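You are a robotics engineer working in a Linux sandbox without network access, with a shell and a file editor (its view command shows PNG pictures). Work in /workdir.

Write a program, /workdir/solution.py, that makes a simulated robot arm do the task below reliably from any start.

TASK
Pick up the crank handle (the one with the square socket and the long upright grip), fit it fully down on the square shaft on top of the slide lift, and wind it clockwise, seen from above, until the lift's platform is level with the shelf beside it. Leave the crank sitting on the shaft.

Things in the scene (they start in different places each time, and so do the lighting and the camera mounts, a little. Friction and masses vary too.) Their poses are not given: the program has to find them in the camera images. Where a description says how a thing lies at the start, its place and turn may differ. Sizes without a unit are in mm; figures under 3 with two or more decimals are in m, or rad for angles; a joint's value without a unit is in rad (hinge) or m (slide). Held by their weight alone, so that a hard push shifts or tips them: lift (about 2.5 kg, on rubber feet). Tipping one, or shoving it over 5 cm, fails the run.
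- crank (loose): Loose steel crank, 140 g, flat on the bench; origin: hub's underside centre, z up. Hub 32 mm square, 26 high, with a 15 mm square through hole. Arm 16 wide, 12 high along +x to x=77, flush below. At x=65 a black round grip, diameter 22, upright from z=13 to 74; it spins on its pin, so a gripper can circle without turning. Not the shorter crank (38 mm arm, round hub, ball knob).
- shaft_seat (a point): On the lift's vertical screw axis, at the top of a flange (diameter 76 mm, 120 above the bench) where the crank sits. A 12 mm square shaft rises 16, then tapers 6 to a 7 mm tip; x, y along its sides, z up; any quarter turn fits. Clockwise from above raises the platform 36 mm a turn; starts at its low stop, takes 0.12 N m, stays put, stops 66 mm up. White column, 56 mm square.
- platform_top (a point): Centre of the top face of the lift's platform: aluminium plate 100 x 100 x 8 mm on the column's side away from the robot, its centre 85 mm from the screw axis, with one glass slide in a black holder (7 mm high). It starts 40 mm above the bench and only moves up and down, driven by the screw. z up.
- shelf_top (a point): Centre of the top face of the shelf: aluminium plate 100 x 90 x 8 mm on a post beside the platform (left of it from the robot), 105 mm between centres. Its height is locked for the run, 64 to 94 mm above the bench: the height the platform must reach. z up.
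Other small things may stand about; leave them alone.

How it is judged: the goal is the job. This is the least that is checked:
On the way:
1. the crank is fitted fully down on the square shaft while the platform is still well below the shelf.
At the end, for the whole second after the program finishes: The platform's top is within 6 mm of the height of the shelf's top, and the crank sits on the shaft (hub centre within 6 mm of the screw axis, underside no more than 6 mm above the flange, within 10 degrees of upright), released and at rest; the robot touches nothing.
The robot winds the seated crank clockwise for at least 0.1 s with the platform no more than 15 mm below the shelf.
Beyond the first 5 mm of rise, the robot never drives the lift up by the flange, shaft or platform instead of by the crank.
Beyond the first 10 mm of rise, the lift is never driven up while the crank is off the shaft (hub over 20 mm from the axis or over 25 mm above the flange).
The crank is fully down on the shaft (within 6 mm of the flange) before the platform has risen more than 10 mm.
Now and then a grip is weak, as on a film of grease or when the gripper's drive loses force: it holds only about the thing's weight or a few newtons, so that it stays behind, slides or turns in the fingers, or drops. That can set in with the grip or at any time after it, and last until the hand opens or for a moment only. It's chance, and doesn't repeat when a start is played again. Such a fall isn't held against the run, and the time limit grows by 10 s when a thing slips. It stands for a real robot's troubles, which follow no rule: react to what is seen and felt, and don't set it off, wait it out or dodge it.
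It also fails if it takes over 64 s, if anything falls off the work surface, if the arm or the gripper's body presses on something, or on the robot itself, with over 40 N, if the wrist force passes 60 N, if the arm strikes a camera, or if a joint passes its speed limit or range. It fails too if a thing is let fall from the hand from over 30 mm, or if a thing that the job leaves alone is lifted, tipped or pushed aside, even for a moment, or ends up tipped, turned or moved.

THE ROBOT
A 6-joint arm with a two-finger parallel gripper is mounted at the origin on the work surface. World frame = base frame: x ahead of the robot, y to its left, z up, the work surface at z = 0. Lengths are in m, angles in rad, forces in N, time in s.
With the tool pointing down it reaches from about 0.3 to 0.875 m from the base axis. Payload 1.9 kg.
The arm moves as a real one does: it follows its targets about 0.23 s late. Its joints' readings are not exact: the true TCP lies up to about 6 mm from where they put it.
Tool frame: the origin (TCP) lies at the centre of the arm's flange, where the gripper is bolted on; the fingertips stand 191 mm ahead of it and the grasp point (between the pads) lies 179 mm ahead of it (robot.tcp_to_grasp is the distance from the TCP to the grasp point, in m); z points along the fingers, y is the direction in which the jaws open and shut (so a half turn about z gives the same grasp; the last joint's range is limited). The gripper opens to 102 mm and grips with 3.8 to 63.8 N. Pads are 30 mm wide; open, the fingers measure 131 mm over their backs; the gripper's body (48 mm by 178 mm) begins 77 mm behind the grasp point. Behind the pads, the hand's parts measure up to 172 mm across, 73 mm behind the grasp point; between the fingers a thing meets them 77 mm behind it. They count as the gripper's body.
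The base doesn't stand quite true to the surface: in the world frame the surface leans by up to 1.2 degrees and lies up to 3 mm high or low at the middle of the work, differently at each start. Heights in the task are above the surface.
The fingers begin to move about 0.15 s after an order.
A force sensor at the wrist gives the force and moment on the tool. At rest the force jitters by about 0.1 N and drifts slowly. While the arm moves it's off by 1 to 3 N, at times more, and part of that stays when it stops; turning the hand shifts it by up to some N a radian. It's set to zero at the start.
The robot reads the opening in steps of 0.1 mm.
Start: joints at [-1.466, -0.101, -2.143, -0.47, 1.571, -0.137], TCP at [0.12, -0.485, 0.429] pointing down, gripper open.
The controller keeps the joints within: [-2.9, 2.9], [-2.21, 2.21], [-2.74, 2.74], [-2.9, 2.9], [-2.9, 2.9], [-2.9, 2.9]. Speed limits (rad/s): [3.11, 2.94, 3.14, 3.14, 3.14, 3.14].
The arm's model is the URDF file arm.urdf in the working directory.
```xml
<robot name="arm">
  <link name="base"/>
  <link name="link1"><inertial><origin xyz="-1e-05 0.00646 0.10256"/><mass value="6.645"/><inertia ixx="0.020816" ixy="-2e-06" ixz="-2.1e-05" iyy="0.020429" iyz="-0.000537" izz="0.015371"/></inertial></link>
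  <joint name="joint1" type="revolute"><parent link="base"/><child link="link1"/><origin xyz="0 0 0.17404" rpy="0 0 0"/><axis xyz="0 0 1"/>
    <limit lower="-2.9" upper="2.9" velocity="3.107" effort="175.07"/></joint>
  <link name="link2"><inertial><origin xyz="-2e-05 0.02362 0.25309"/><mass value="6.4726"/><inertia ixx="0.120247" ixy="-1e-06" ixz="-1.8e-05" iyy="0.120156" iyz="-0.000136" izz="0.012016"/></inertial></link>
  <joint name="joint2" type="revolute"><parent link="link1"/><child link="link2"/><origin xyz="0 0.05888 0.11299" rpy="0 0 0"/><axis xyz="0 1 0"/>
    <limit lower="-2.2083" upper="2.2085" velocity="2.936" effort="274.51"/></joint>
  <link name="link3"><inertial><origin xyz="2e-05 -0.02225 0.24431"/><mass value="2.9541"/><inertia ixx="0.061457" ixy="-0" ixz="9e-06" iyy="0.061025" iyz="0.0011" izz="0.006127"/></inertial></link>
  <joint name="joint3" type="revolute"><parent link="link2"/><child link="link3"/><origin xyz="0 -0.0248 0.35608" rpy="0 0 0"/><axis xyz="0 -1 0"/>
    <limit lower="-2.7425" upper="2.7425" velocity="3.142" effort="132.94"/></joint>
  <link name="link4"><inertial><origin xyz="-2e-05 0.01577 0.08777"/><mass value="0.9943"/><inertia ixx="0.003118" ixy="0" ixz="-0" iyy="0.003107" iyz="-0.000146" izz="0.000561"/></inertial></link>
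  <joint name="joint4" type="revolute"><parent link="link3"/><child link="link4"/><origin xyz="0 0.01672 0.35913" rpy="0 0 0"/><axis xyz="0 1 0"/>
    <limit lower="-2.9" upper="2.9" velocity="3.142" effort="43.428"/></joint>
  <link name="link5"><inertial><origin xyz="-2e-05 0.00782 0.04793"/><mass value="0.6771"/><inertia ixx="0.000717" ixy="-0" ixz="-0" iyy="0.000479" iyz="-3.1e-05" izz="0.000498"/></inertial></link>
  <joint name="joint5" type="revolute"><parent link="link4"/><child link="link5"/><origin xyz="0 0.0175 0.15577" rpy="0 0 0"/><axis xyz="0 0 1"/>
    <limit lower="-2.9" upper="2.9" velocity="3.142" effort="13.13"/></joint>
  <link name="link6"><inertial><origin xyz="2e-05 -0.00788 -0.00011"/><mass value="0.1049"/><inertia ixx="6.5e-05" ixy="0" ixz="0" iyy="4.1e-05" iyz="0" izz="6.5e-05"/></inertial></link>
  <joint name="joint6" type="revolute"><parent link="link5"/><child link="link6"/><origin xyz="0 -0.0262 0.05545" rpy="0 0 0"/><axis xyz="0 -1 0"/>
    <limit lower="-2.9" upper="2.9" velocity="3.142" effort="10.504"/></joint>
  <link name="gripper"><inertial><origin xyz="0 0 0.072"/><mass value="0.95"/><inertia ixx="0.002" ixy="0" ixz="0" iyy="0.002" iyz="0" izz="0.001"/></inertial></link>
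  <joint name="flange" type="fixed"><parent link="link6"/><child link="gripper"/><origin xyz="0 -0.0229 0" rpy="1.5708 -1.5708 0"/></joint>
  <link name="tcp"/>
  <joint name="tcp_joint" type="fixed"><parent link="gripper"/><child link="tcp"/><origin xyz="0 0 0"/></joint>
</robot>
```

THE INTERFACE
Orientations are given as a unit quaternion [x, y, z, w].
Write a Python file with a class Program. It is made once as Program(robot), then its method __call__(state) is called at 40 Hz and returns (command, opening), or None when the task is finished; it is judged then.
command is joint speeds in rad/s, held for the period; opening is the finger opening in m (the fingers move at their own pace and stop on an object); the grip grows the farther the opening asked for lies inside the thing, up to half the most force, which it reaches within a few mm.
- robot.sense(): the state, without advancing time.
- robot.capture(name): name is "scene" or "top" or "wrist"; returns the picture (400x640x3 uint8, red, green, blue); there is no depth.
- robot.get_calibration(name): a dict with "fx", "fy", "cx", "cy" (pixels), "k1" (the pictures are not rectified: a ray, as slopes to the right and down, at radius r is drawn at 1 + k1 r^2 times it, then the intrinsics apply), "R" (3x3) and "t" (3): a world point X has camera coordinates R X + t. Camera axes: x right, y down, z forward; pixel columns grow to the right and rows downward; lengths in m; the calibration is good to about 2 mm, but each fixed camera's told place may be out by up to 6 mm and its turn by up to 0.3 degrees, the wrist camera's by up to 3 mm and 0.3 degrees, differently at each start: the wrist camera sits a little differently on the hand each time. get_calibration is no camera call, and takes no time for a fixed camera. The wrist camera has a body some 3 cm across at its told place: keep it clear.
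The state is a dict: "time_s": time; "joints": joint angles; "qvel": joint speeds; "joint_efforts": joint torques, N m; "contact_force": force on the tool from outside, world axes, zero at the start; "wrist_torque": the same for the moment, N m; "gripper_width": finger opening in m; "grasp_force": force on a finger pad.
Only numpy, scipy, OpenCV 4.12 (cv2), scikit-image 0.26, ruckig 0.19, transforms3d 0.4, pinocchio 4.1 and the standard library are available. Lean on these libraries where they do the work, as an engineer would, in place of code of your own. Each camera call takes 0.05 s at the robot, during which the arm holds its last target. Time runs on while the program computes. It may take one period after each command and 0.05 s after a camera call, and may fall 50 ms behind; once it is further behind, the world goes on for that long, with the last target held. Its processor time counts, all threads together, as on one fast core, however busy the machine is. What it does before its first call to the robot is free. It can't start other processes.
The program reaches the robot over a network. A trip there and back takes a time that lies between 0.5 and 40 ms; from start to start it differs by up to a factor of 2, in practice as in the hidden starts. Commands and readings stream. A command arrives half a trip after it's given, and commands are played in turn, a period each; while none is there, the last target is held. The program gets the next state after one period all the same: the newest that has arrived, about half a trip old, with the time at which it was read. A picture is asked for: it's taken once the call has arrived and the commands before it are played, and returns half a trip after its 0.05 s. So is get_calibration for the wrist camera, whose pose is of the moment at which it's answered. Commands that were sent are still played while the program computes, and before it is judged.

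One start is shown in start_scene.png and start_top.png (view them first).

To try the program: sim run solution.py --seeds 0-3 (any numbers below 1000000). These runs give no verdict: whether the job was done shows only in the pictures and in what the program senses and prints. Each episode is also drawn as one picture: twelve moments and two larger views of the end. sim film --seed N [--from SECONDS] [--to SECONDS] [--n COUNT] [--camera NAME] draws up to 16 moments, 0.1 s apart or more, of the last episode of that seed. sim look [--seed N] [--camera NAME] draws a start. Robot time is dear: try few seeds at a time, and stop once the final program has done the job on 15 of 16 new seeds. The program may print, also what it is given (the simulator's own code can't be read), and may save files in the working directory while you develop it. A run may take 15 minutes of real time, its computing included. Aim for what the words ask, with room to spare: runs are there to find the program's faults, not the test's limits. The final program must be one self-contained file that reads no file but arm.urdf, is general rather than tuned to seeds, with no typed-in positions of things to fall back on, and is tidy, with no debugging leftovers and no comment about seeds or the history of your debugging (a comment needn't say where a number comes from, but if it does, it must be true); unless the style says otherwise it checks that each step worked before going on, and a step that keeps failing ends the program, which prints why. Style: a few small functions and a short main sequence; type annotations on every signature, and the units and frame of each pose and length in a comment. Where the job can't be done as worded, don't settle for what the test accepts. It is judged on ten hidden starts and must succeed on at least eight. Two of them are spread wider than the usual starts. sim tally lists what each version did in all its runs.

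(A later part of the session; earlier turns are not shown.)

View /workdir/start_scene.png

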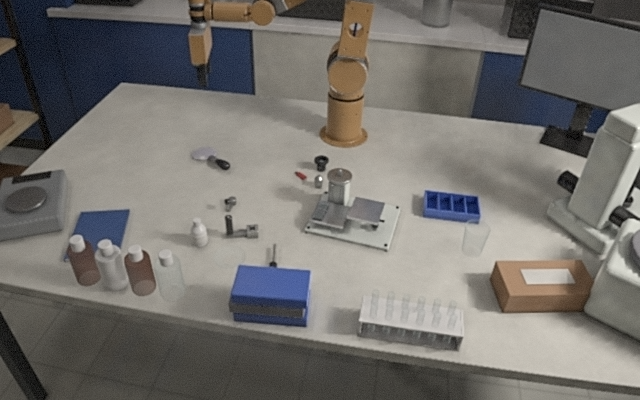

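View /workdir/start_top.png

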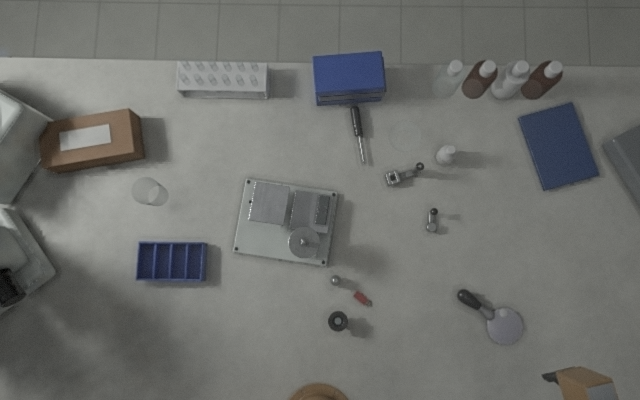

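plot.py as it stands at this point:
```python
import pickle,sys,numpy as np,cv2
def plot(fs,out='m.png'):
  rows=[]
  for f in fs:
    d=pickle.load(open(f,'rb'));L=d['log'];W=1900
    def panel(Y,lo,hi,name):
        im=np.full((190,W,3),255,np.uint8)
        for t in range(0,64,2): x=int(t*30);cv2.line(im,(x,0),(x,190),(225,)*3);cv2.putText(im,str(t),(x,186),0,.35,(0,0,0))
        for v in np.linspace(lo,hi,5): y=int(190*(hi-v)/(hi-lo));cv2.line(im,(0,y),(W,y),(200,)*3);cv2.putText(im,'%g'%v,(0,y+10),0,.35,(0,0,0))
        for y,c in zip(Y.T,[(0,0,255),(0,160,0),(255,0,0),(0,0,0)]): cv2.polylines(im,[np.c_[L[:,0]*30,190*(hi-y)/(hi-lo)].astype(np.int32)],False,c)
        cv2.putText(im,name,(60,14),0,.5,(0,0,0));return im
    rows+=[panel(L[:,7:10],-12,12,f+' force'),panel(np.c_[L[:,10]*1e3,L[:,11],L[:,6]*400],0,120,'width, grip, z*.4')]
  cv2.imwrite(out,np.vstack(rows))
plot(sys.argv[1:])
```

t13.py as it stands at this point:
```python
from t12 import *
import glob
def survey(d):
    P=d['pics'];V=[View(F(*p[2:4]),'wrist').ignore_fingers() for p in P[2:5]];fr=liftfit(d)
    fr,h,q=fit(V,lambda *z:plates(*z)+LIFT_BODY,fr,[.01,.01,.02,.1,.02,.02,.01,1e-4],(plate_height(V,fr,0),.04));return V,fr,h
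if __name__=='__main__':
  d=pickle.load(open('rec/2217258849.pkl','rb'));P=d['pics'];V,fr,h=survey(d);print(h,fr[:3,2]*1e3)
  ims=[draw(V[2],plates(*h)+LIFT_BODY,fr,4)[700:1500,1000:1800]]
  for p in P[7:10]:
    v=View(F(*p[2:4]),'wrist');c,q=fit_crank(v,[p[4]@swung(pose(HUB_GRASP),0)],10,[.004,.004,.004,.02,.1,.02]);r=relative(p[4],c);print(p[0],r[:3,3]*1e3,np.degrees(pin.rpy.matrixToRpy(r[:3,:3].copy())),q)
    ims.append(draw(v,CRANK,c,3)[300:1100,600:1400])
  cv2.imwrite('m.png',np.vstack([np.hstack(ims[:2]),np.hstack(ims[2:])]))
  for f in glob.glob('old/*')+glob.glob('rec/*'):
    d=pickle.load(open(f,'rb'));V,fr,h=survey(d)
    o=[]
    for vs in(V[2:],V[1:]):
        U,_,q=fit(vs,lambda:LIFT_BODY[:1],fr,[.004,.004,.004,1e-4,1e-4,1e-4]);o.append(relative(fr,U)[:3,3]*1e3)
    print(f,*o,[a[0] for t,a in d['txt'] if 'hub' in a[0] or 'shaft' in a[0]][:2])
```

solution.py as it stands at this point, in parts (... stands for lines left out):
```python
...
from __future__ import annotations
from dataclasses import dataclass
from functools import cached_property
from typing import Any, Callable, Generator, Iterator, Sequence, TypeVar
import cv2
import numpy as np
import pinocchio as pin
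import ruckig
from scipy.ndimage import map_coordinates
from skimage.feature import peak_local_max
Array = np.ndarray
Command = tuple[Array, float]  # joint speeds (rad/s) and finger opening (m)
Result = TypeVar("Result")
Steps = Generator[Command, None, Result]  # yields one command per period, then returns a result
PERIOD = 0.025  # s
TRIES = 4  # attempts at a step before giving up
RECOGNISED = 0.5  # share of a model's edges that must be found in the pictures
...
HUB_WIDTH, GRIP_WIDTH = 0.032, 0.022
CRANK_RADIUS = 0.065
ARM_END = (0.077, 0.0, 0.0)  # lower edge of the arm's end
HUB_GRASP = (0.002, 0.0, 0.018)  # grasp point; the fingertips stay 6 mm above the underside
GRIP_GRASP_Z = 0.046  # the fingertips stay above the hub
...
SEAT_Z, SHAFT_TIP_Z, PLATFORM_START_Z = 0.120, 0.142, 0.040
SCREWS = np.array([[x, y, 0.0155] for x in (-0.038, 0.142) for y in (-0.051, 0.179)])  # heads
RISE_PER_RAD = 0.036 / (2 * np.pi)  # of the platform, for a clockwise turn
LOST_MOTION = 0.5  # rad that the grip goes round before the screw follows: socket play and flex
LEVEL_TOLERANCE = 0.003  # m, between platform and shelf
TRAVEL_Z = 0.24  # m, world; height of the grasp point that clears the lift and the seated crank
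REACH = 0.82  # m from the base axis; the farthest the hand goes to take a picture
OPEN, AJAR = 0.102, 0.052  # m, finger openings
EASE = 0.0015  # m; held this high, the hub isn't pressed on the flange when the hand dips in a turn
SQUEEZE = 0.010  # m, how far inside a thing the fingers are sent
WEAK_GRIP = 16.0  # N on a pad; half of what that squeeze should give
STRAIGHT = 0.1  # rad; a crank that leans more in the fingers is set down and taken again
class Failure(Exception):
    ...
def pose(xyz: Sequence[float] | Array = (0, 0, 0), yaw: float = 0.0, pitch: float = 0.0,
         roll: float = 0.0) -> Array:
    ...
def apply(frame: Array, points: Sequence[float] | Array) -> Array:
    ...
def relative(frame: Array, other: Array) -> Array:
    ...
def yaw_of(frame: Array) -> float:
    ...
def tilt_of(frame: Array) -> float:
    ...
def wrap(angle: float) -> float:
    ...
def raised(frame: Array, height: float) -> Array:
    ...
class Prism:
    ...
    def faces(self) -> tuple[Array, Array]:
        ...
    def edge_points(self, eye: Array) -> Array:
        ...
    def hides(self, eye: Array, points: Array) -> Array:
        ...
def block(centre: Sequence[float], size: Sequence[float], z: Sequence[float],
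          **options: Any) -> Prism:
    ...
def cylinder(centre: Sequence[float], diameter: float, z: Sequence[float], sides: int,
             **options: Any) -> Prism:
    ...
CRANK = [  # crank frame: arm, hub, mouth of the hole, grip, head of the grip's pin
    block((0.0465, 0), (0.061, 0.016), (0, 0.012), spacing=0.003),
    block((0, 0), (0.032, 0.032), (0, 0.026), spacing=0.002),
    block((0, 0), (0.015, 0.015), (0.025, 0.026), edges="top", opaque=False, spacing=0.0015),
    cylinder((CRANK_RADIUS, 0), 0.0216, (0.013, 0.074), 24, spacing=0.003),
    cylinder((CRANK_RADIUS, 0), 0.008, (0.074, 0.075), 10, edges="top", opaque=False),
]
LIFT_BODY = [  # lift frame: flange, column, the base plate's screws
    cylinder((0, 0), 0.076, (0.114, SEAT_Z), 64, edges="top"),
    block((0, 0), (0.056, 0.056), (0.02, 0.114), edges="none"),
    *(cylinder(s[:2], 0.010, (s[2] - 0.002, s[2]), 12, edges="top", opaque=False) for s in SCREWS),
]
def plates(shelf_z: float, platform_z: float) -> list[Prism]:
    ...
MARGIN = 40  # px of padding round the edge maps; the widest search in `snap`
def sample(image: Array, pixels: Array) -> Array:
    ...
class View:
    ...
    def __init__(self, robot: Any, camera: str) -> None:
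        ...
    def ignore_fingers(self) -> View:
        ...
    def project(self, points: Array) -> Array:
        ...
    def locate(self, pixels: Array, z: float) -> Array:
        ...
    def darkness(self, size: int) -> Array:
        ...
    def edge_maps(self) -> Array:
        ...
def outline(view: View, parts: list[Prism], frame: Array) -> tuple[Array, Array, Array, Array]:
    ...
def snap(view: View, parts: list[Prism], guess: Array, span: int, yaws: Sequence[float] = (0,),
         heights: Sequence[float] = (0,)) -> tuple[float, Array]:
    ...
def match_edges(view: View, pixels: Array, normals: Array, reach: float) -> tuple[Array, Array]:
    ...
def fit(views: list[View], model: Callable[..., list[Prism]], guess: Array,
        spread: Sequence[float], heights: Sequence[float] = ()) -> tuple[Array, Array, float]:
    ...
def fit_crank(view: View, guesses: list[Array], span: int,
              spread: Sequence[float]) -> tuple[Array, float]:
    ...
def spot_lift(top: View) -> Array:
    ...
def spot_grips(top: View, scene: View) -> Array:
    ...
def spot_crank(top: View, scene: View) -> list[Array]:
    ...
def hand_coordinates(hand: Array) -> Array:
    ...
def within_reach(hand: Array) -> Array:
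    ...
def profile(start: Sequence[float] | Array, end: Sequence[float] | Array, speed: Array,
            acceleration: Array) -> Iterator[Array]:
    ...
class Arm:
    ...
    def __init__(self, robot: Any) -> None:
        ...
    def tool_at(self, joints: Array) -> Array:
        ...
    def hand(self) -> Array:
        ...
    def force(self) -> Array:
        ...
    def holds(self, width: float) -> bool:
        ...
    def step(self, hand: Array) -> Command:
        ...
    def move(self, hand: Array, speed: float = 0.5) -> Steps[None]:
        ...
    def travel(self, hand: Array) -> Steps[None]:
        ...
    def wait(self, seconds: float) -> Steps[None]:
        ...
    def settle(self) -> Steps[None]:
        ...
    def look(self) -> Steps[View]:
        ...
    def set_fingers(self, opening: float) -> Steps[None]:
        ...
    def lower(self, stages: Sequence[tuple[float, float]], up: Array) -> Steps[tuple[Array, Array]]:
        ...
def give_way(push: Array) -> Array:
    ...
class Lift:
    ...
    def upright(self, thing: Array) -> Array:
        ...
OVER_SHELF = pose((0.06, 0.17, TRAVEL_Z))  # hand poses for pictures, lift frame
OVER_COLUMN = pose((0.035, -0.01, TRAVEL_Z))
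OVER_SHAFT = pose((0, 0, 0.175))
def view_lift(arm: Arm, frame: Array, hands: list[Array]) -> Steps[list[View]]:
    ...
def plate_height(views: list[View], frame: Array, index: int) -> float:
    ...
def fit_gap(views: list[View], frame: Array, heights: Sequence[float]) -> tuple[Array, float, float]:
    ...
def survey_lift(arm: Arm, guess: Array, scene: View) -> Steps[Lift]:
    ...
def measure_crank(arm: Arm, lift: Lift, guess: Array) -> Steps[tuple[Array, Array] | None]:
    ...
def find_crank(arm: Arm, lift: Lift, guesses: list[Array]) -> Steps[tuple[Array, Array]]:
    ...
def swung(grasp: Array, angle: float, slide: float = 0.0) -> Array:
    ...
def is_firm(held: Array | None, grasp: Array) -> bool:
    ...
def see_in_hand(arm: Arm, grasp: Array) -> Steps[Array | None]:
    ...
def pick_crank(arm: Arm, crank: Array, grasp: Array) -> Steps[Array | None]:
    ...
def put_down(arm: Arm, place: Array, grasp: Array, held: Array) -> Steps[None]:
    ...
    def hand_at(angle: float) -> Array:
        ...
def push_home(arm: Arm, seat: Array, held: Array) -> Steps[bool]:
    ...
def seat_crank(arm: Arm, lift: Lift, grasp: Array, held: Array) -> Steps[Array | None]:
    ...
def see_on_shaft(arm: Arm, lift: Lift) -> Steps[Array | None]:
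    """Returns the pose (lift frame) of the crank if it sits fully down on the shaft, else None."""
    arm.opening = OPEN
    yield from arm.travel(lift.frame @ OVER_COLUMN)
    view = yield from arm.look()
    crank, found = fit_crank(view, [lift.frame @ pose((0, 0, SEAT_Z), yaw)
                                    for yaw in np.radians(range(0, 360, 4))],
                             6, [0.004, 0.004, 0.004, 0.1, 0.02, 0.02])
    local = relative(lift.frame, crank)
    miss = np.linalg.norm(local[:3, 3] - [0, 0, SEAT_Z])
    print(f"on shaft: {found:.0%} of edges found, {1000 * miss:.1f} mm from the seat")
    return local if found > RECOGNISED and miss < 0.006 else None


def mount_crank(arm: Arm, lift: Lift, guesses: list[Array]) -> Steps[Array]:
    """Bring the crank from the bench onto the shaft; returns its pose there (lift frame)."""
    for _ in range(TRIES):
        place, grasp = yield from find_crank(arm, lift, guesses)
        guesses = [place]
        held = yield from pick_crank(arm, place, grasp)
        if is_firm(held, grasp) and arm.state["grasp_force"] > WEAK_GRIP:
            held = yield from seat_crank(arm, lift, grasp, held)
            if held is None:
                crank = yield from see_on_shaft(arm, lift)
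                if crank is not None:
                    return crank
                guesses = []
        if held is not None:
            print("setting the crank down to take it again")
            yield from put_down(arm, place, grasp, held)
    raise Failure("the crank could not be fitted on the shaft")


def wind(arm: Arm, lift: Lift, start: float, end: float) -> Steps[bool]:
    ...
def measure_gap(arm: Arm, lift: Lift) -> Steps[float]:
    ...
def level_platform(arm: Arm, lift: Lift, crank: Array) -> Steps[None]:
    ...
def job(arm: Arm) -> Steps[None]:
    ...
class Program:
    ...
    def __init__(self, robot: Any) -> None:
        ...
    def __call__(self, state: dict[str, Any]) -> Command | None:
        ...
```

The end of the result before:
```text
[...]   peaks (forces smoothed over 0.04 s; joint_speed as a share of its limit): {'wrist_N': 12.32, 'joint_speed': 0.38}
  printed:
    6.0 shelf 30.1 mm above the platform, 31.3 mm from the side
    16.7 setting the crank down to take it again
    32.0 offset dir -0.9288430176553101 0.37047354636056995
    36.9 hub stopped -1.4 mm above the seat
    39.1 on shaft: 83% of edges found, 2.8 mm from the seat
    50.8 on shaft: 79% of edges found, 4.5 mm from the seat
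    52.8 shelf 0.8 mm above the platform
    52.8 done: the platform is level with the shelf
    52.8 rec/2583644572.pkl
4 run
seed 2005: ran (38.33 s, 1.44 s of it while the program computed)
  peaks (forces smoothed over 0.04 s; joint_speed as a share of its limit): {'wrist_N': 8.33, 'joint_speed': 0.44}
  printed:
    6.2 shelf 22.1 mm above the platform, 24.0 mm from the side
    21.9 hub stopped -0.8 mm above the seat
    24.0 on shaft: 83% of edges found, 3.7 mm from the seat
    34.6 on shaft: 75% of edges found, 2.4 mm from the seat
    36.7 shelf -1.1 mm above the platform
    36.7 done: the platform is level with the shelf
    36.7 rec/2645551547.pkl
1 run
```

```bash
cd /workdir; python3 plot.py rec/2583644572.pkl; python3 - <<'E'
from t13 import *
d=pickle.load(open('rec/2583644572.pkl','rb'));print(*d['txt'][:8],sep='\n')
for f in glob.glob('rec/*'):
  d=pickle.load(open(f,'rb'));V,fr,h=survey(d);P=d['pics']
  for t in [t for t,a in d['txt'] if 'on shaft' in a[0]]:
    v=View(F(*[p for p in P if p[0]==t][0][2:4]),'wrist');c=fit_crank(v,[fr@pose((0,0,.12),a) for a in np.radians(range(0,360,4))],6,[.004]*3+[.1,.02,.02])[0]
    U=fit([v.ignore_fingers()],lambda:plates(*h)[:1]+LIFT_BODY,fr,[.004]*3+[.02,.002,.002])[0]
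    print(f,relative(fr,c)[:3,3]*1e3-[0,0,120],'lift moved',relative(fr,U)[:3,3]*1e3)
E
```

View /workdir/m.png

```text
(5.9667, ('shelf 30.1 mm above the platform, 31.3 mm from the side',))
(10.3333, ('crank: 81% of edges found',))
(13.6083, ('in hand: 80% of edges found, leaning 0 degrees',))
(16.6667, ('in hand: 79% of edges found, leaning 7 degrees',))
(16.6667, ('setting the crank down to take it again',))
(25.7167, ('crank: 83% of edges found',))
(28.9917, ('in hand: 80% of edges found, leaning 0 degrees',))
(31.9917, ('in hand: 79% of edges found, leaning 0 degrees',))
rec/2561219499.pkl [-1.4 -1.4 -1.6] lift moved [-0.1 -0.  -0.4]
rec/2561219499.pkl [ 0.4 -0.7 -1.8] lift moved [-0.2 -0.1 -0.2]
rec/2554874837.pkl [ 0.2  1.6 -1.1] lift moved [-1.2 -0.  -1.1]
rec/2554874837.pkl [ 0.2  0.1 -0.6] lift moved [-0.2  0.   0.4]
rec/2583644572.pkl [-1.7  0.1 -2.2] lift moved [-1.1 -0.2 -1.8]
rec/2583644572.pkl [-2.1  1.1 -3.8] lift moved [-1.1 -0.4 -1.6]
rec/2645551547.pkl [-0.1 -0.8 -3.5] lift moved [-0.3  0.1 -1.1]
rec/2645551547.pkl [-1.8 -0.3 -1.5] lift moved [-0.3  0.2 -1.3]
rec/2553463151.pkl [-1.8 -1.7 -2.5] lift moved [-0.3  0.1 -1.2]
rec/2553463151.pkl [-1.7 -0.5 -1.9] lift moved [-0.3  0.1 -1.3]
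```

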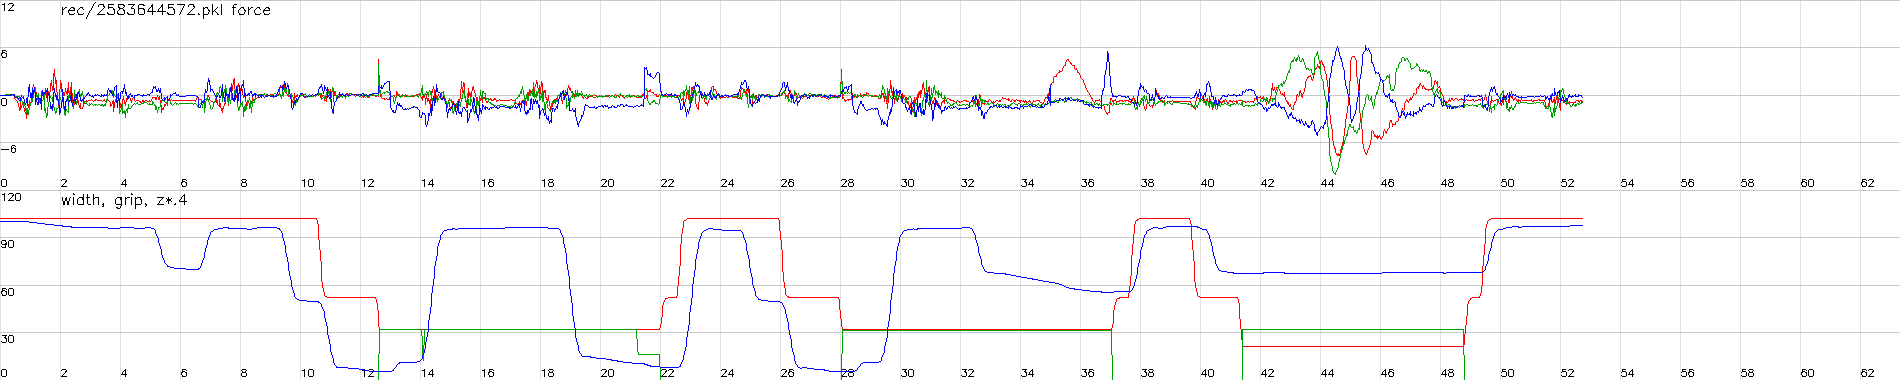

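```bash
cd /workdir; python3 - <<'E'
s=open('solution.py').read()
i=s.index("    miss = np.linalg.norm(local");j=s.index("def mount_crank")
s=s[:i]+'''    aside, above = np.hypot(*local[:2, 3]), local[2, 3] - SEAT_Z
    print(f"on shaft: {found:.0%} of edges found, {1000 * aside:.1f} mm aside, {1000 * above:.1f} mm up")
    return local if found > RECOGNISED and aside < 0.006 and -0.009 < above < 0.004 else None


'''+s[j:]
open('solution.py','w').write(s)
E
sim run solution.py --seeds 3000-3007 | tee v1.txt | grep -v 'drawn\|in hand: .*leaning [0-2] d\|printed\|^    crank:'
```

```bash
cd /workdir; sim run solution.py --seeds 3008-3015 | tee v2.txt | grep -v 'drawn\|in hand: .*leaning [0-2] d\|printed\|^    crank:'; cat v1.txt v2.txt | grep -o '[0-9]*% of' | sort -n | head -3
```

```text
seed 3000: ran (37.98 s, 1.53 s of it while the program computed)
  peaks (forces smoothed over 0.04 s; joint_speed as a share of its limit): {'wrist_N': 9.67, 'joint_speed': 0.57}
    shelf 30.4 mm above the platform, 32.3 mm from the side
    hub stopped -1.2 mm above the seat
    on shaft: 76% of edges found, 0.7 mm aside, -2.1 mm up
    on shaft: 74% of edges found, 1.7 mm aside, -2.9 mm up
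    shelf 0.2 mm above the platform
    done: the platform is level with the shelf
seed 3001: ran (37.53 s, 1.62 s of it while the program computed)
  peaks (forces smoothed over 0.04 s; joint_speed as a share of its limit): {'wrist_N': 13.46, 'joint_speed': 0.33}
    shelf 22.0 mm above the platform, 25.4 mm from the side
    hub stopped -1.8 mm above the seat
    on shaft: 89% of edges found, 1.1 mm aside, -1.0 mm up
    on shaft: 73% of edges found, 2.2 mm aside, -2.3 mm up
    shelf 1.6 mm above the platform
    done: the platform is level with the shelf
seed 3002: ran (37.37 s, 1.26 s of it while the program computed)
  peaks (forces smoothed over 0.04 s; joint_speed as a share of its limit): {'wrist_N': 10.31, 'joint_speed': 0.41}
    shelf 25.5 mm above the platform, 27.0 mm from the side
    hub stopped 0.5 mm above the seat
    on shaft: 88% of edges found, 0.1 mm aside, -0.7 mm up
    on shaft: 74% of edges found, 1.8 mm aside, 0.5 mm up
    shelf 1.9 mm above the platform
    done: the platform is level with the shelf
seed 3003: ran (43.46 s, 1.42 s of it while the program computed)
  peaks (forces smoothed over 0.04 s; joint_speed as a share of its limit): {'wrist_N': 8.81, 'joint_speed': 0.63}
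    shelf 51.1 mm above the platform, 53.9 mm from the side
    hub stopped -0.3 mm above the seat
    on shaft: 82% of edges found, 0.4 mm aside, -0.5 mm up
    on shaft: 77% of edges found, 0.9 mm aside, -2.1 mm up
    shelf 1.1 mm above the platform
    done: the platform is level with the shelf
seed 3004: ran (38.34 s, 1.24 s of it while the program computed)
  peaks (forces smoothed over 0.04 s; joint_speed as a share of its limit): {'wrist_N': 8.2, 'joint_speed': 0.33}
    shelf 30.8 mm above the platform, 30.6 mm from the side
    hub stopped 0.5 mm above the seat
    on shaft: 86% of edges found, 0.6 mm aside, -1.7 mm up
    on shaft: 75% of edges found, 1.3 mm aside, -1.5 mm up
    shelf 0.2 mm above the platform
    done: the platform is level with the shelf
seed 3005: ran (37.38 s, 1.09 s of it while the program computed)
  peaks (forces smoothed over 0.04 s; joint_speed as a share of its limit): {'wrist_N': 7.38, 'joint_speed': 0.53}
    shelf 24.3 mm above the platform, 25.3 mm from the side
    hub stopped -0.9 mm above the seat
    on shaft: 88% of edges found, 0.6 mm aside, -2.3 mm up
    on shaft: 77% of edges found, 2.4 mm aside, -2.4 mm up
    shelf -0.5 mm above the platform
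    done: the platform is level with the shelf
seed 3006: ran (38.04 s, 1.38 s of it while the program computed)
  peaks (forces smoothed over 0.04 s; joint_speed as a share of its limit): {'wrist_N': 5.39, 'joint_speed': 0.5}
    shelf 24.2 mm above the platform, 26.6 mm from the side
    hub stopped -0.4 mm above the seat
    on shaft: 81% of edges found, 0.7 mm aside, -1.1 mm up
    on shaft: 75% of edges found, 0.9 mm aside, -0.5 mm up
    shelf -0.4 mm above the platform
    done: the platform is level with the shelf
seed 3007: ran (37.97 s, 1.38 s of it while the program computed)
  peaks (forces smoothed over 0.04 s; joint_speed as a share of its limit): {'wrist_N': 8.22, 'joint_speed': 0.43}
    shelf 32.5 mm above the platform, 33.8 mm from the side
    hub stopped -0.2 mm above the seat
    on shaft: 87% of edges found, 0.7 mm aside, -1.4 mm up
    on shaft: 85% of edges found, 1.7 mm aside, -2.3 mm up
    shelf 0.7 mm above the platform
    done: the platform is level with the shelf
8 run
```

```text
seed 3008: ran (37.67 s, 1.47 s of it while the program computed)
  peaks (forces smoothed over 0.04 s; joint_speed as a share of its limit): {'wrist_N': 9.66, 'joint_speed': 0.62}
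    shelf 22.7 mm above the platform, 25.2 mm from the side
    hub stopped -1.0 mm above the seat
    on shaft: 75% of edges found, 0.9 mm aside, -2.5 mm up
    on shaft: 70% of edges found, 1.8 mm aside, -2.5 mm up
    shelf 0.1 mm above the platform
    done: the platform is level with the shelf
seed 3009: ran (38.0 s, 1.23 s of it while the program computed)
  peaks (forces smoothed over 0.04 s; joint_speed as a share of its limit): {'wrist_N': 7.32, 'joint_speed': 0.35}
    shelf 31.2 mm above the platform, 31.8 mm from the side
    hub stopped 1.0 mm above the seat
    on shaft: 79% of edges found, 0.7 mm aside, 0.2 mm up
    on shaft: 82% of edges found, 0.7 mm aside, -1.4 mm up
    shelf 0.5 mm above the platform
    done: the platform is level with the shelf
seed 3010: ran (40.43 s, 1.43 s of it while the program computed)
  peaks (forces smoothed over 0.04 s; joint_speed as a share of its limit): {'wrist_N': 7.4, 'joint_speed': 0.33}
    shelf 35.8 mm above the platform, 37.5 mm from the side
    hub stopped -0.9 mm above the seat
    on shaft: 88% of edges found, 0.6 mm aside, -1.5 mm up
    on shaft: 90% of edges found, 1.4 mm aside, -1.5 mm up
    shelf 0.4 mm above the platform
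    done: the platform is level with the shelf
seed 3011: ran (39.7 s, 1.45 s of it while the program computed)
  peaks (forces smoothed over 0.04 s; joint_speed as a share of its limit): {'wrist_N': 6.79, 'joint_speed': 0.38}
    shelf 38.2 mm above the platform, 37.6 mm from the side
    hub stopped 0.8 mm above the seat
    on shaft: 85% of edges found, 0.5 mm aside, -1.9 mm up
    on shaft: 80% of edges found, 1.4 mm aside, -1.9 mm up
    shelf 0.3 mm above the platform
    done: the platform is level with the shelf
seed 3012: ran (47.87 s, 1.32 s of it while the program computed)
  peaks (forces smoothed over 0.04 s; joint_speed as a share of its limit): {'wrist_N': 8.86, 'joint_speed': 0.38}
    shelf 44.0 mm above the platform, 45.2 mm from the side
    setting the crank down to take it again
    hub stopped -0.4 mm above the seat
    on shaft: 91% of edges found, 0.4 mm aside, -1.8 mm up
    on shaft: 76% of edges found, 1.3 mm aside, -0.4 mm up
    shelf 0.0 mm above the platform
    done: the platform is level with the shelf
seed 3013: ran (40.03 s, 1.38 s of it while the program computed)
  peaks (forces smoothed over 0.04 s; joint_speed as a share of its limit): {'wrist_N': 8.39, 'joint_speed': 0.64}
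    shelf 41.8 mm above the platform, 43.7 mm from the side
    hub stopped 0.3 mm above the seat
    on shaft: 86% of edges found, 0.1 mm aside, -1.1 mm up
    on shaft: 74% of edges found, 1.6 mm aside, -0.9 mm up
    shelf -0.2 mm above the platform
    done: the platform is level with the shelf
seed 3014: ran (38.63 s, 1.27 s of it while the program computed)
  peaks (forces smoothed over 0.04 s; joint_speed as a share of its limit): {'wrist_N': 9.89, 'joint_speed': 0.5}
    shelf 26.9 mm above the platform, 28.2 mm from the side
    in hand: 69% of edges found, leaning 3 degrees
    hub stopped -1.7 mm above the seat
    on shaft: 77% of edges found, 0.7 mm aside, -1.1 mm up
    on shaft: 62% of edges found, 0.8 mm aside, -1.0 mm up
    shelf 1.5 mm above the platform
    done: the platform is level with the shelf
seed 3015: ran (39.84 s, 1.18 s of it while the program computed)
  peaks (forces smoothed over 0.04 s; joint_speed as a share of its limit): {'wrist_N': 9.31, 'joint_speed': 0.64}
    shelf 38.7 mm above the platform, 40.8 mm from the side
    in hand: 79% of edges found, leaning 4 degrees
    hub stopped 0.6 mm above the seat
    on shaft: 86% of edges found, 0.2 mm aside, -1.5 mm up
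    on shaft: 82% of edges found, 1.0 mm aside, -1.4 mm up
    shelf -0.4 mm above the platform
    done: the platform is level with the shelf
8 run
62% of
62% of
69% of
```

```bash
cd /workdir; grep -A8 'seed 3012: ran' v2.txt; python3 -c "
import cv2,numpy as np,glob
r=[]
for s in range(3000,3016):
  m=cv2.imread(glob.glob(f'pics/film_*_{s}.png')[0]);r.append(np.hstack([cv2.resize(m[490:640,1000:1170],(255,225),interpolation=cv2.INTER_CUBIC),cv2.resize(m[790:1040,700:1000],(270,225))]))
cv2.imwrite('m.png',np.vstack([np.hstack(r[i:i+4]) for i in range(0,16,4)]))"; sim tally | tail -8; sed -n '1,56p;570,790p' solution.py; awk 'length>110' solution.py
```

View /workdir/m.png

```text
seed 3012: ran (47.87 s, 1.32 s of it while the program computed)
  peaks (forces smoothed over 0.04 s; joint_speed as a share of its limit): {'wrist_N': 8.86, 'joint_speed': 0.38}
  printed:
    shelf 44.0 mm above the platform, 45.2 mm from the side
    crank: 86% of edges found
    in hand: 76% of edges found, leaning 1 degrees
    setting the crank down to take it again
    crank: 81% of edges found
    in hand: 83% of edges found, leaning 1 degrees
version 16, fA.py: 1 runs, on seeds 105; peak wrist force 17 N, highest fall 0 mm, largest shift of a thing to be left alone 0 mm
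version 17, fB.py: 1 runs, on seeds 11; peak wrist force 8 N, highest fall 0 mm, largest shift of a thing to be left alone 0 mm
version 18, fE.py: 1 runs, on seeds 7; peak wrist force 7 N, highest fall 0 mm, largest shift of a thing to be left alone 0 mm
version 19, solution.py: 8 runs, on seeds 2000-2007; peak wrist force 15 N, highest fall 0 mm, largest shift of a thing to be left alone 0 mm
version 20, dev.py: 1 runs, on seeds 2005; peak wrist force 18 N, highest fall 0 mm, largest shift of a thing to be left alone 0 mm
version 21, fF.py: 4 runs, on seeds 3,9,2005,2007; peak wrist force 12 N, highest fall 1 mm, largest shift of a thing to be left alone 0 mm
version 22, dev.py: 1 runs, on seeds 2005; peak wrist force 8 N, highest fall 0 mm, largest shift of a thing to be left alone 0 mm
version 23, solution.py as it stands: 16 runs, on seeds 3000-3015; peak wrist force 14 N, highest fall 0 mm, largest shift of a thing to be left alone 0 mm
"""Fit the crank on the slide lift's shaft and wind the platform level with the shelf.

Units are m, rad, N and s; image positions are pixels (column, row). A pose is a 4x4 matrix,
in the world frame unless its comment says otherwise. The frames are:
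  crank: origin at the centre of the hub's underside, x along the arm, z up.
  lift:  origin on the screw axis at bench level, x towards the platform, z up.
  hand:  origin at the grasp point, x towards the wrist camera, y along the jaws' travel,
         z from the fingers to the wrist (up when the tool points down).
"""
from __future__ import annotations

from dataclasses import dataclass
from functools import cached_property
from typing import Any, Callable, Generator, Iterator, Sequence, TypeVar

import cv2
import numpy as np
import pinocchio as pin
import ruckig
from scipy.ndimage import map_coordinates
from skimage.feature import peak_local_max

Array = np.ndarray
Command = tuple[Array, float]  # joint speeds (rad/s) and finger opening (m)
Result = TypeVar("Result")
Steps = Generator[Command, None, Result]  # yields one command per period, then returns a result

PERIOD = 0.025  # s
TRIES = 4  # attempts at a step before giving up
RECOGNISED = 0.5  # share of a model's edges that must be found in the pictures

# Crank frame, m.
HUB_WIDTH, GRIP_WIDTH = 0.032, 0.022
CRANK_RADIUS = 0.065
ARM_END = (0.077, 0.0, 0.0)  # lower edge of the arm's end
HUB_GRASP = (0.002, 0.0, 0.018)  # grasp point; the fingertips stay 6 mm above the underside
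GRIP_GRASP_Z = 0.046  # the fingertips stay above the hub

# Lift frame, m.
SEAT_Z, SHAFT_TIP_Z, PLATFORM_START_Z = 0.120, 0.142, 0.040
SCREWS = np.array([[x, y, 0.0155] for x in (-0.038, 0.142) for y in (-0.051, 0.179)])  # heads
RISE_PER_RAD = 0.036 / (2 * np.pi)  # of the platform, for a clockwise turn
LOST_MOTION = 0.5  # rad that the grip goes round before the screw follows: socket play and flex
LEVEL_TOLERANCE = 0.003  # m, between platform and shelf

TRAVEL_Z = 0.24  # m, world; height of the grasp point that clears the lift and the seated crank
REACH = 0.82  # m from the base axis; the farthest the hand goes to take a picture
OPEN, AJAR = 0.102, 0.052  # m, finger openings
EASE = 0.0015  # m; held this high, the hub isn't pressed on the flange when the hand dips in a turn
SQUEEZE = 0.010  # m, how far inside a thing the fingers are sent
WEAK_GRIP = 16.0  # N on a pad; half of what that squeeze should give
STRAIGHT = 0.1  # rad; a crank that leans more in the fingers is set down and taken again


class Failure(Exception):
    """A step that cannot be completed; the message says why."""


def fit_gap(views: list[View], frame: Array, heights: Sequence[float]) -> tuple[Array, float, float]:
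    """The lift's pose, the shelf's height over the platform (m) and the share of edges found."""
    frame, heights, found = fit(views, lambda *z: plates(*z) + LIFT_BODY, frame,
                                [0.01, 0.01, 0.01, 0.02, 0.005, 0.005, 0.01, 0.01], heights)
    return frame, heights[0] - heights[1], found


def survey_lift(arm: Arm, guess: Array, scene: View) -> Steps[Lift]:
    """Measure the lift, which is near the guessed pose, and the height of its shelf."""
    parts = LIFT_BODY + plates(0, PLATFORM_START_Z)[1:]
    for _ in range(TRIES):
        views = yield from view_lift(arm, guess, [OVER_SHELF, OVER_COLUMN, OVER_SHAFT])
        _, frame = snap(views[1], parts, guess, 36, np.radians([-2, 0, 2]), np.linspace(-0.012, 0.012, 5))
        frame, _, _ = fit(views, lambda: parts, frame, [0.01, 0.01, 0.02, 0.1, 0.02, 0.02])
        heights = (plate_height(views, frame, 0), PLATFORM_START_Z)
        frame, gap, found = fit_gap(views, frame, heights)
        if found > RECOGNISED:
            _, in_scene = snap(scene, plates(*heights) + LIFT_BODY, frame, 8)
            _, side_gap, side_found = fit_gap([scene], in_scene, heights)
            print(f"shelf {1000 * gap:.1f} mm above the platform, {1000 * side_gap:.1f} mm from the side")
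            if side_found > RECOGNISED and abs(side_gap - gap) < 0.005:
                gap = (gap + side_gap) / 2
            return Lift(frame, PLATFORM_START_Z + gap)
        yield from arm.move(guess @ OVER_COLUMN)
    raise Failure("the lift was not recognised from close up")


def measure_crank(arm: Arm, lift: Lift, guess: Array) -> Steps[tuple[Array, Array] | None]:
    """Look at a crank on the bench; returns its pose and the grasp (crank frame), or None."""
    backwards = abs(hand_coordinates(guess)[3]) > 2.4  # rad; spares the last joint's range
    grasp = pose(HUB_GRASP, np.pi * backwards)
    arm.opening = OPEN
    yield from arm.travel(within_reach(guess @ grasp @ pose((0, 0.05, TRAVEL_Z - HUB_GRASP[2]))))
    far = yield from arm.look()
    spread = [0.01, 0.01, 0.02, 0.2, 0.01, 0.01]
    _, crank = snap(far, CRANK, lift.upright(guess), 36, np.radians(range(-16, 17, 4)), (-0.012, 0, 0.012))
    crank, _, found = fit([far], lambda: CRANK, crank, spread)
    if found > RECOGNISED:
        yield from arm.move(raised(lift.upright(crank) @ grasp, 0.11))
        near = yield from arm.look()
        crank, _, found = fit([far, near], lambda: CRANK, lift.upright(crank), spread)
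    print(f"crank: {found:.0%} of edges found")
    return (lift.upright(crank), grasp) if found > RECOGNISED else None


def find_crank(arm: Arm, lift: Lift, guesses: list[Array]) -> Steps[tuple[Array, Array]]:
    """Try the guessed poses, then search afresh; returns the crank's pose and the grasp."""
    for search in (False, True):
        if search:
            yield from arm.travel(arm.home)
            yield from arm.settle()
            guesses = spot_crank(View(arm.robot, "top"), View(arm.robot, "scene"))
        for guess in guesses[:3]:
            result = yield from measure_crank(arm, lift, guess)
            if result is not None:
                return result
    raise Failure("no crank stands upright on the bench")


def swung(grasp: Array, angle: float, slide: float = 0.0) -> Array:
    """The crank's pose (hand frame) once it has swung (rad) and slid (m) down in the fingers."""
    return pose((0, 0, -slide), yaw_of(grasp), angle) @ pose(-grasp[:3, 3])


def is_firm(held: Array | None, grasp: Array) -> bool:
    """Whether the held crank (hand frame) is still where the grasp (crank frame) put it."""
    return (held is not None and tilt_of(held) < STRAIGHT
            and np.linalg.norm((grasp @ held)[:3, 3]) < 0.006)


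def see_in_hand(arm: Arm, grasp: Array) -> Steps[Array | None]:
    """Returns the held crank's pose (hand frame), or None if the fingers are empty."""
    view = yield from arm.look()
    if not arm.holds(HUB_WIDTH):
        print("the crank is not in the hand")
        return None
    hand, spread = arm.hand, [0.004, 0.004, 0.004, 0.02, 0.1, 0.02]
    crank, found = fit_crank(view, [hand @ swung(grasp, 0)], 10, spread)
    if found < 0.7:
        crank, found = fit_crank(view, [hand @ swung(grasp, angle, slide) for slide in (0, 0.007, 0.014)
                                        for angle in np.radians(range(0, 91, 5))], 10, spread)
    # A crank that is felt but not seen is taken to hang straight down.
    held = relative(hand, crank) if found > RECOGNISED else swung(grasp, np.pi / 2)
    print(f"in hand: {found:.0%} of edges found, leaning {np.degrees(tilt_of(held)):.0f} degrees")
    return held


def pick_crank(arm: Arm, crank: Array, grasp: Array) -> Steps[Array | None]:
    """Take the crank by its hub and lift it a little; returns its pose (hand frame) or None."""
    arm.opening = AJAR
    yield from arm.move(raised(crank @ grasp, 0.004))
    _, push = yield from arm.lower([(0.004, 0.01)], crank[:3, 2])
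    if push.any():
        yield from arm.move(raised(arm.target, 0.004))
    yield from arm.set_fingers(HUB_WIDTH - SQUEEZE)
    yield from arm.move(raised(arm.target, 0.015), 0.1)
    return (yield from see_in_hand(arm, grasp))


def put_down(arm: Arm, place: Array, grasp: Array, held: Array) -> Steps[None]:
    """Stand the held crank (hand frame) back at its place, however far it has swung down.

    The end of the arm is set on the bench, and the hub is lowered round it in a light grip.
    """
    grasp_point = np.linalg.inv(held)[:3, 3]  # m, crank frame

    def hand_at(angle: float) -> Array:
        """Pose of the hand when the crank leans by `angle` (rad) on the end of its arm."""
        leaning = pose(ARM_END, pitch=angle) @ pose(np.negative(ARM_END))
        return place @ pose(apply(leaning, grasp_point), yaw_of(grasp))

    lean = tilt_of(held)
    if np.linalg.norm(arm.target[:3, 3] - hand_at(lean)[:3, 3]) > 0.04:
        yield from arm.travel(raised(hand_at(lean), 0.006))
    yield from arm.lower([(arm.target[2, 3] - hand_at(lean)[2, 3] + 0.001, 0.008)], place[:3, 2])
    if lean > STRAIGHT and arm.holds(HUB_WIDTH):
        landing = pose(arm.target[:3, 3] - hand_at(lean)[:3, 3])
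        arm.opening = arm.state["gripper_width"] - 0.0003
        for (angle,) in profile([lean], [0.03], np.array([0.7]), np.array([2.0])):
            if np.linalg.norm(arm.force) > 15:
                break
            yield arm.step(landing @ hand_at(angle))
        yield from arm.settle()
    yield from arm.set_fingers(AJAR)


def push_home(arm: Arm, seat: Array, held: Array) -> Steps[bool]:
    """Lower the held crank (hand frame) to its seated pose; returns whether it got there.

    Where the hub catches on the shaft's taper, the hand steps aside the way it is pushed.
    """
    yield from arm.move(seat @ pose((0, 0, SHAFT_TIP_Z - SEAT_Z + 0.005)) @ np.linalg.inv(held))
    for _ in range(TRIES):
        height = relative(seat, arm.target @ held)[2, 3]
        taper, shaft, landing = (height - 0.011, 0.009), (min(height, 0.011) - 0.004, 0.02), (0.009, 0.005)
        hand, push = yield from arm.lower([taper, shaft, landing], seat[:3, 2])
        gap = relative(seat, hand @ held)[2, 3]
        print(f"hub stopped {1000 * gap:.1f} mm above the seat")
        if gap < 0.005:
            return True
        aside = 0.0015 * push[:2] / max(np.hypot(*push[:2]), 1.0)
        yield from arm.move(pose((*aside, 0.002)) @ arm.target)
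    return False


def seat_crank(arm: Arm, lift: Lift, grasp: Array, held: Array) -> Steps[Array | None]:
    """Carry the held crank (hand frame) to the shaft, put it down on it and let go.

    Returns the crank's pose (hand frame) if it is still in the hand, else None.
    """
    for twist in (0.0, 0.5, -0.5):  # rad; the shaft starts square to the lift
        seat = lift.frame @ pose((0, 0, SEAT_Z), yaw_of(grasp) + twist)
        above = seat @ np.linalg.inv(held)
        yield from arm.travel(raised(above, TRAVEL_Z - above[2, 3]))
        held = yield from see_in_hand(arm, grasp)
        if not is_firm(held, grasp):
            break
        if (yield from push_home(arm, seat, held)):
            yield from arm.set_fingers(AJAR)
            return None
    return held


def see_on_shaft(arm: Arm, lift: Lift) -> Steps[Array | None]:
    """Returns the pose (lift frame) of the crank if it sits fully down on the shaft, else None."""
    arm.opening = OPEN
    yield from arm.travel(lift.frame @ OVER_COLUMN)
    view = yield from arm.look()
    crank, found = fit_crank(view, [lift.frame @ pose((0, 0, SEAT_Z), yaw)
                                    for yaw in np.radians(range(0, 360, 4))],
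                             6, [0.004, 0.004, 0.004, 0.1, 0.02, 0.02])
    local = relative(lift.frame, crank)
    aside, above = np.hypot(*local[:2, 3]), local[2, 3] - SEAT_Z
    print(f"on shaft: {found:.0%} of edges found, {1000 * aside:.1f} mm aside, {1000 * above:.1f} mm up")
    return local if found > RECOGNISED and aside < 0.006 and -0.009 < above < 0.004 else None


def mount_crank(arm: Arm, lift: Lift, guesses: list[Array]) -> Steps[Array]:
    """Bring the crank from the bench onto the shaft; returns its pose there (lift frame)."""
    for _ in range(TRIES):
        place, grasp = yield from find_crank(arm, lift, guesses)
        guesses = [place]
        held = yield from pick_crank(arm, place, grasp)
        if is_firm(held, grasp) and arm.state["grasp_force"] > WEAK_GRIP:
            held = yield from seat_crank(arm, lift, grasp, held)
            if held is None:
                crank = yield from see_on_shaft(arm, lift)
                if crank is not None:
                    return crank
                guesses = []
        if held is not None:
            print("setting the crank down to take it again")
            yield from put_down(arm, place, grasp, held)
    raise Failure("the crank could not be fitted on the shaft")


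def wind(arm: Arm, lift: Lift, start: float, end: float) -> Steps[bool]:
    """Take the grip and circle the crank between two yaws (rad, lift frame), then let go.

    Returns whether the turn was completed.
    """
    beyond = end + np.copysign(LOST_MOTION, end - start)  # coming back from there unloads the crank
    limits = np.array([1.15]), np.array([2.5])  # rad/s, rad/s^2
    axis, radius = lift.frame @ pose((0, 0, SEAT_Z + GRIP_GRASP_Z)), CRANK_RADIUS
    arm.opening = AJAR
    yield from arm.travel(axis @ pose((radius * np.cos(start), radius * np.sin(start), 0)))
    yield from arm.settle()
    zero, completed = arm.force, True
    yield from arm.set_fingers(GRIP_WIDTH - SQUEEZE)
    axis = raised(axis, EASE)
    yield from arm.move(raised(arm.target, EASE))
    for (angle,) in [*profile([start], [beyond], *limits), *profile([beyond], [end], *limits)]:
        push = (arm.force - zero) @ axis[:3, :3]  # N, lift frame
        if not arm.holds(GRIP_WIDTH) or np.linalg.norm(push) > 22:
            print("the crank resists" if arm.holds(GRIP_WIDTH) else "the grip slipped out of the fingers")
            completed = False
            break
        outward = np.array([np.cos(angle), np.sin(angle), 0])
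        sideways, upward = give_way(np.array([push @ outward, push[2]]))
```

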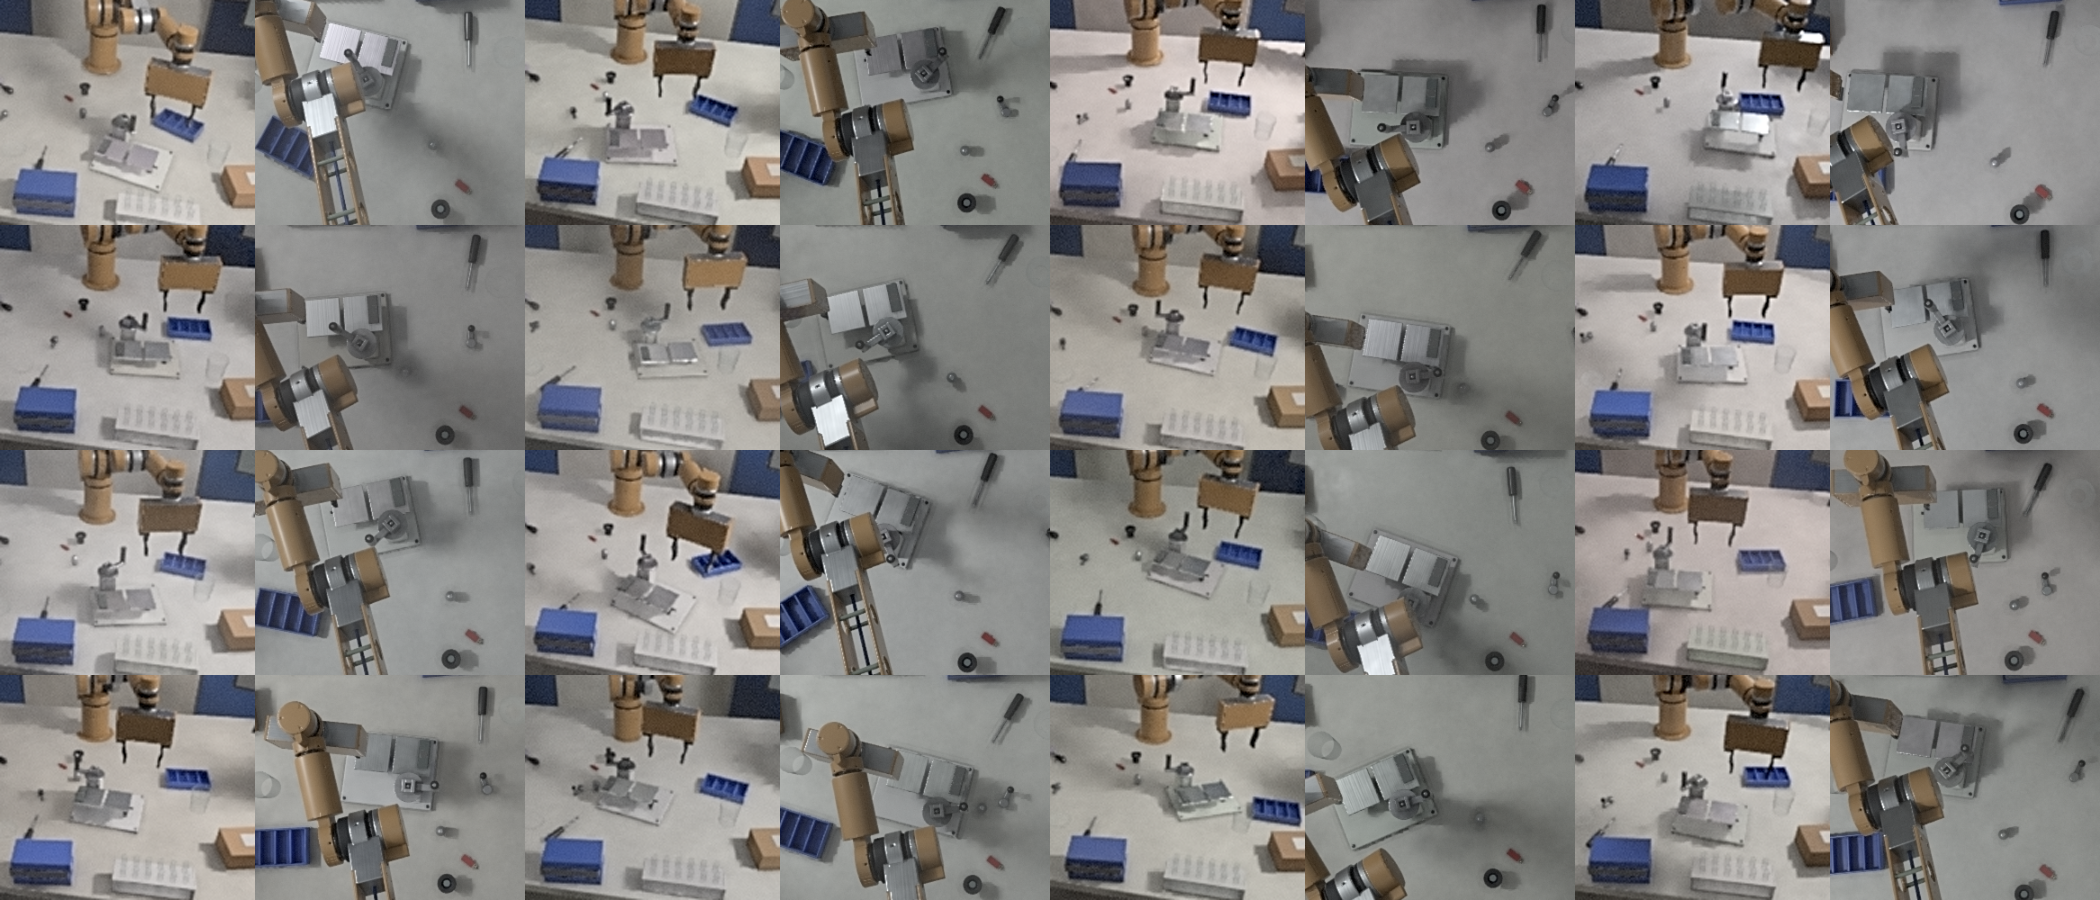

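```bash
cd /workdir; sim tally | cut -c1-230 | head -17; mkdir -p scratch; mv t[0-9]*.py f[A-F].py dev.py mk.py chk.py plot.py base.py vis.py probe*.py wrap.txt v?.txt d0 d1 old rec m.png m2.png *_all.png scratch/; rm -rf __pycache__; ls; sim tally | tail -1
```

```text
versions 1-11: 38 runs
version 12, solution.py: 8 runs, on seeds 100-107; peak wrist force 18 N, highest fall 0 mm, largest shift of a thing to be left alone 0 mm
version 13, dev.py: 1 runs, on seeds 105; peak wrist force 18 N, highest fall 0 mm, largest shift of a thing to be left alone 0 mm
version 14, dev.py: 3 runs, on seeds 0,6,105; peak wrist force 18 N, highest fall 0 mm, largest shift of a thing to be left alone 0 mm
version 15, dev.py: 3 runs, on seeds 0,102,105; peak wrist force 21 N, highest fall 1 mm, largest shift of a thing to be left alone 0 mm
version 16, fA.py: 1 runs, on seeds 105; peak wrist force 17 N, highest fall 0 mm, largest shift of a thing to be left alone 0 mm
version 17, fB.py: 1 runs, on seeds 11; peak wrist force 8 N, highest fall 0 mm, largest shift of a thing to be left alone 0 mm
version 18, fE.py: 1 runs, on seeds 7; peak wrist force 7 N, highest fall 0 mm, largest shift of a thing to be left alone 0 mm
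version 19, solution.py: 8 runs, on seeds 2000-2007; peak wrist force 15 N, highest fall 0 mm, largest shift of a thing to be left alone 0 mm
version 20, dev.py: 1 runs, on seeds 2005; peak wrist force 18 N, highest fall 0 mm, largest shift of a thing to be left alone 0 mm
version 21, fF.py: 4 runs, on seeds 3,9,2005,2007; peak wrist force 12 N, highest fall 1 mm, largest shift of a thing to be left alone 0 mm
version 22, dev.py: 1 runs, on seeds 2005; peak wrist force 8 N, highest fall 0 mm, largest shift of a thing to be left alone 0 mm
version 23, solution.py as it stands: 16 runs, on seeds 3000-3015; peak wrist force 14 N, highest fall 0 mm, largest shift of a thing to be left alone 0 mm
arm.urdf
pics
scratch
solution.py
start_scene.png
start_top.png
version 23, solution.py as it stands: 16 runs, on seeds 3000-3015; peak wrist force 14 N, highest fall 0 mm, largest shift of a thing to be left alone 0 mm
```

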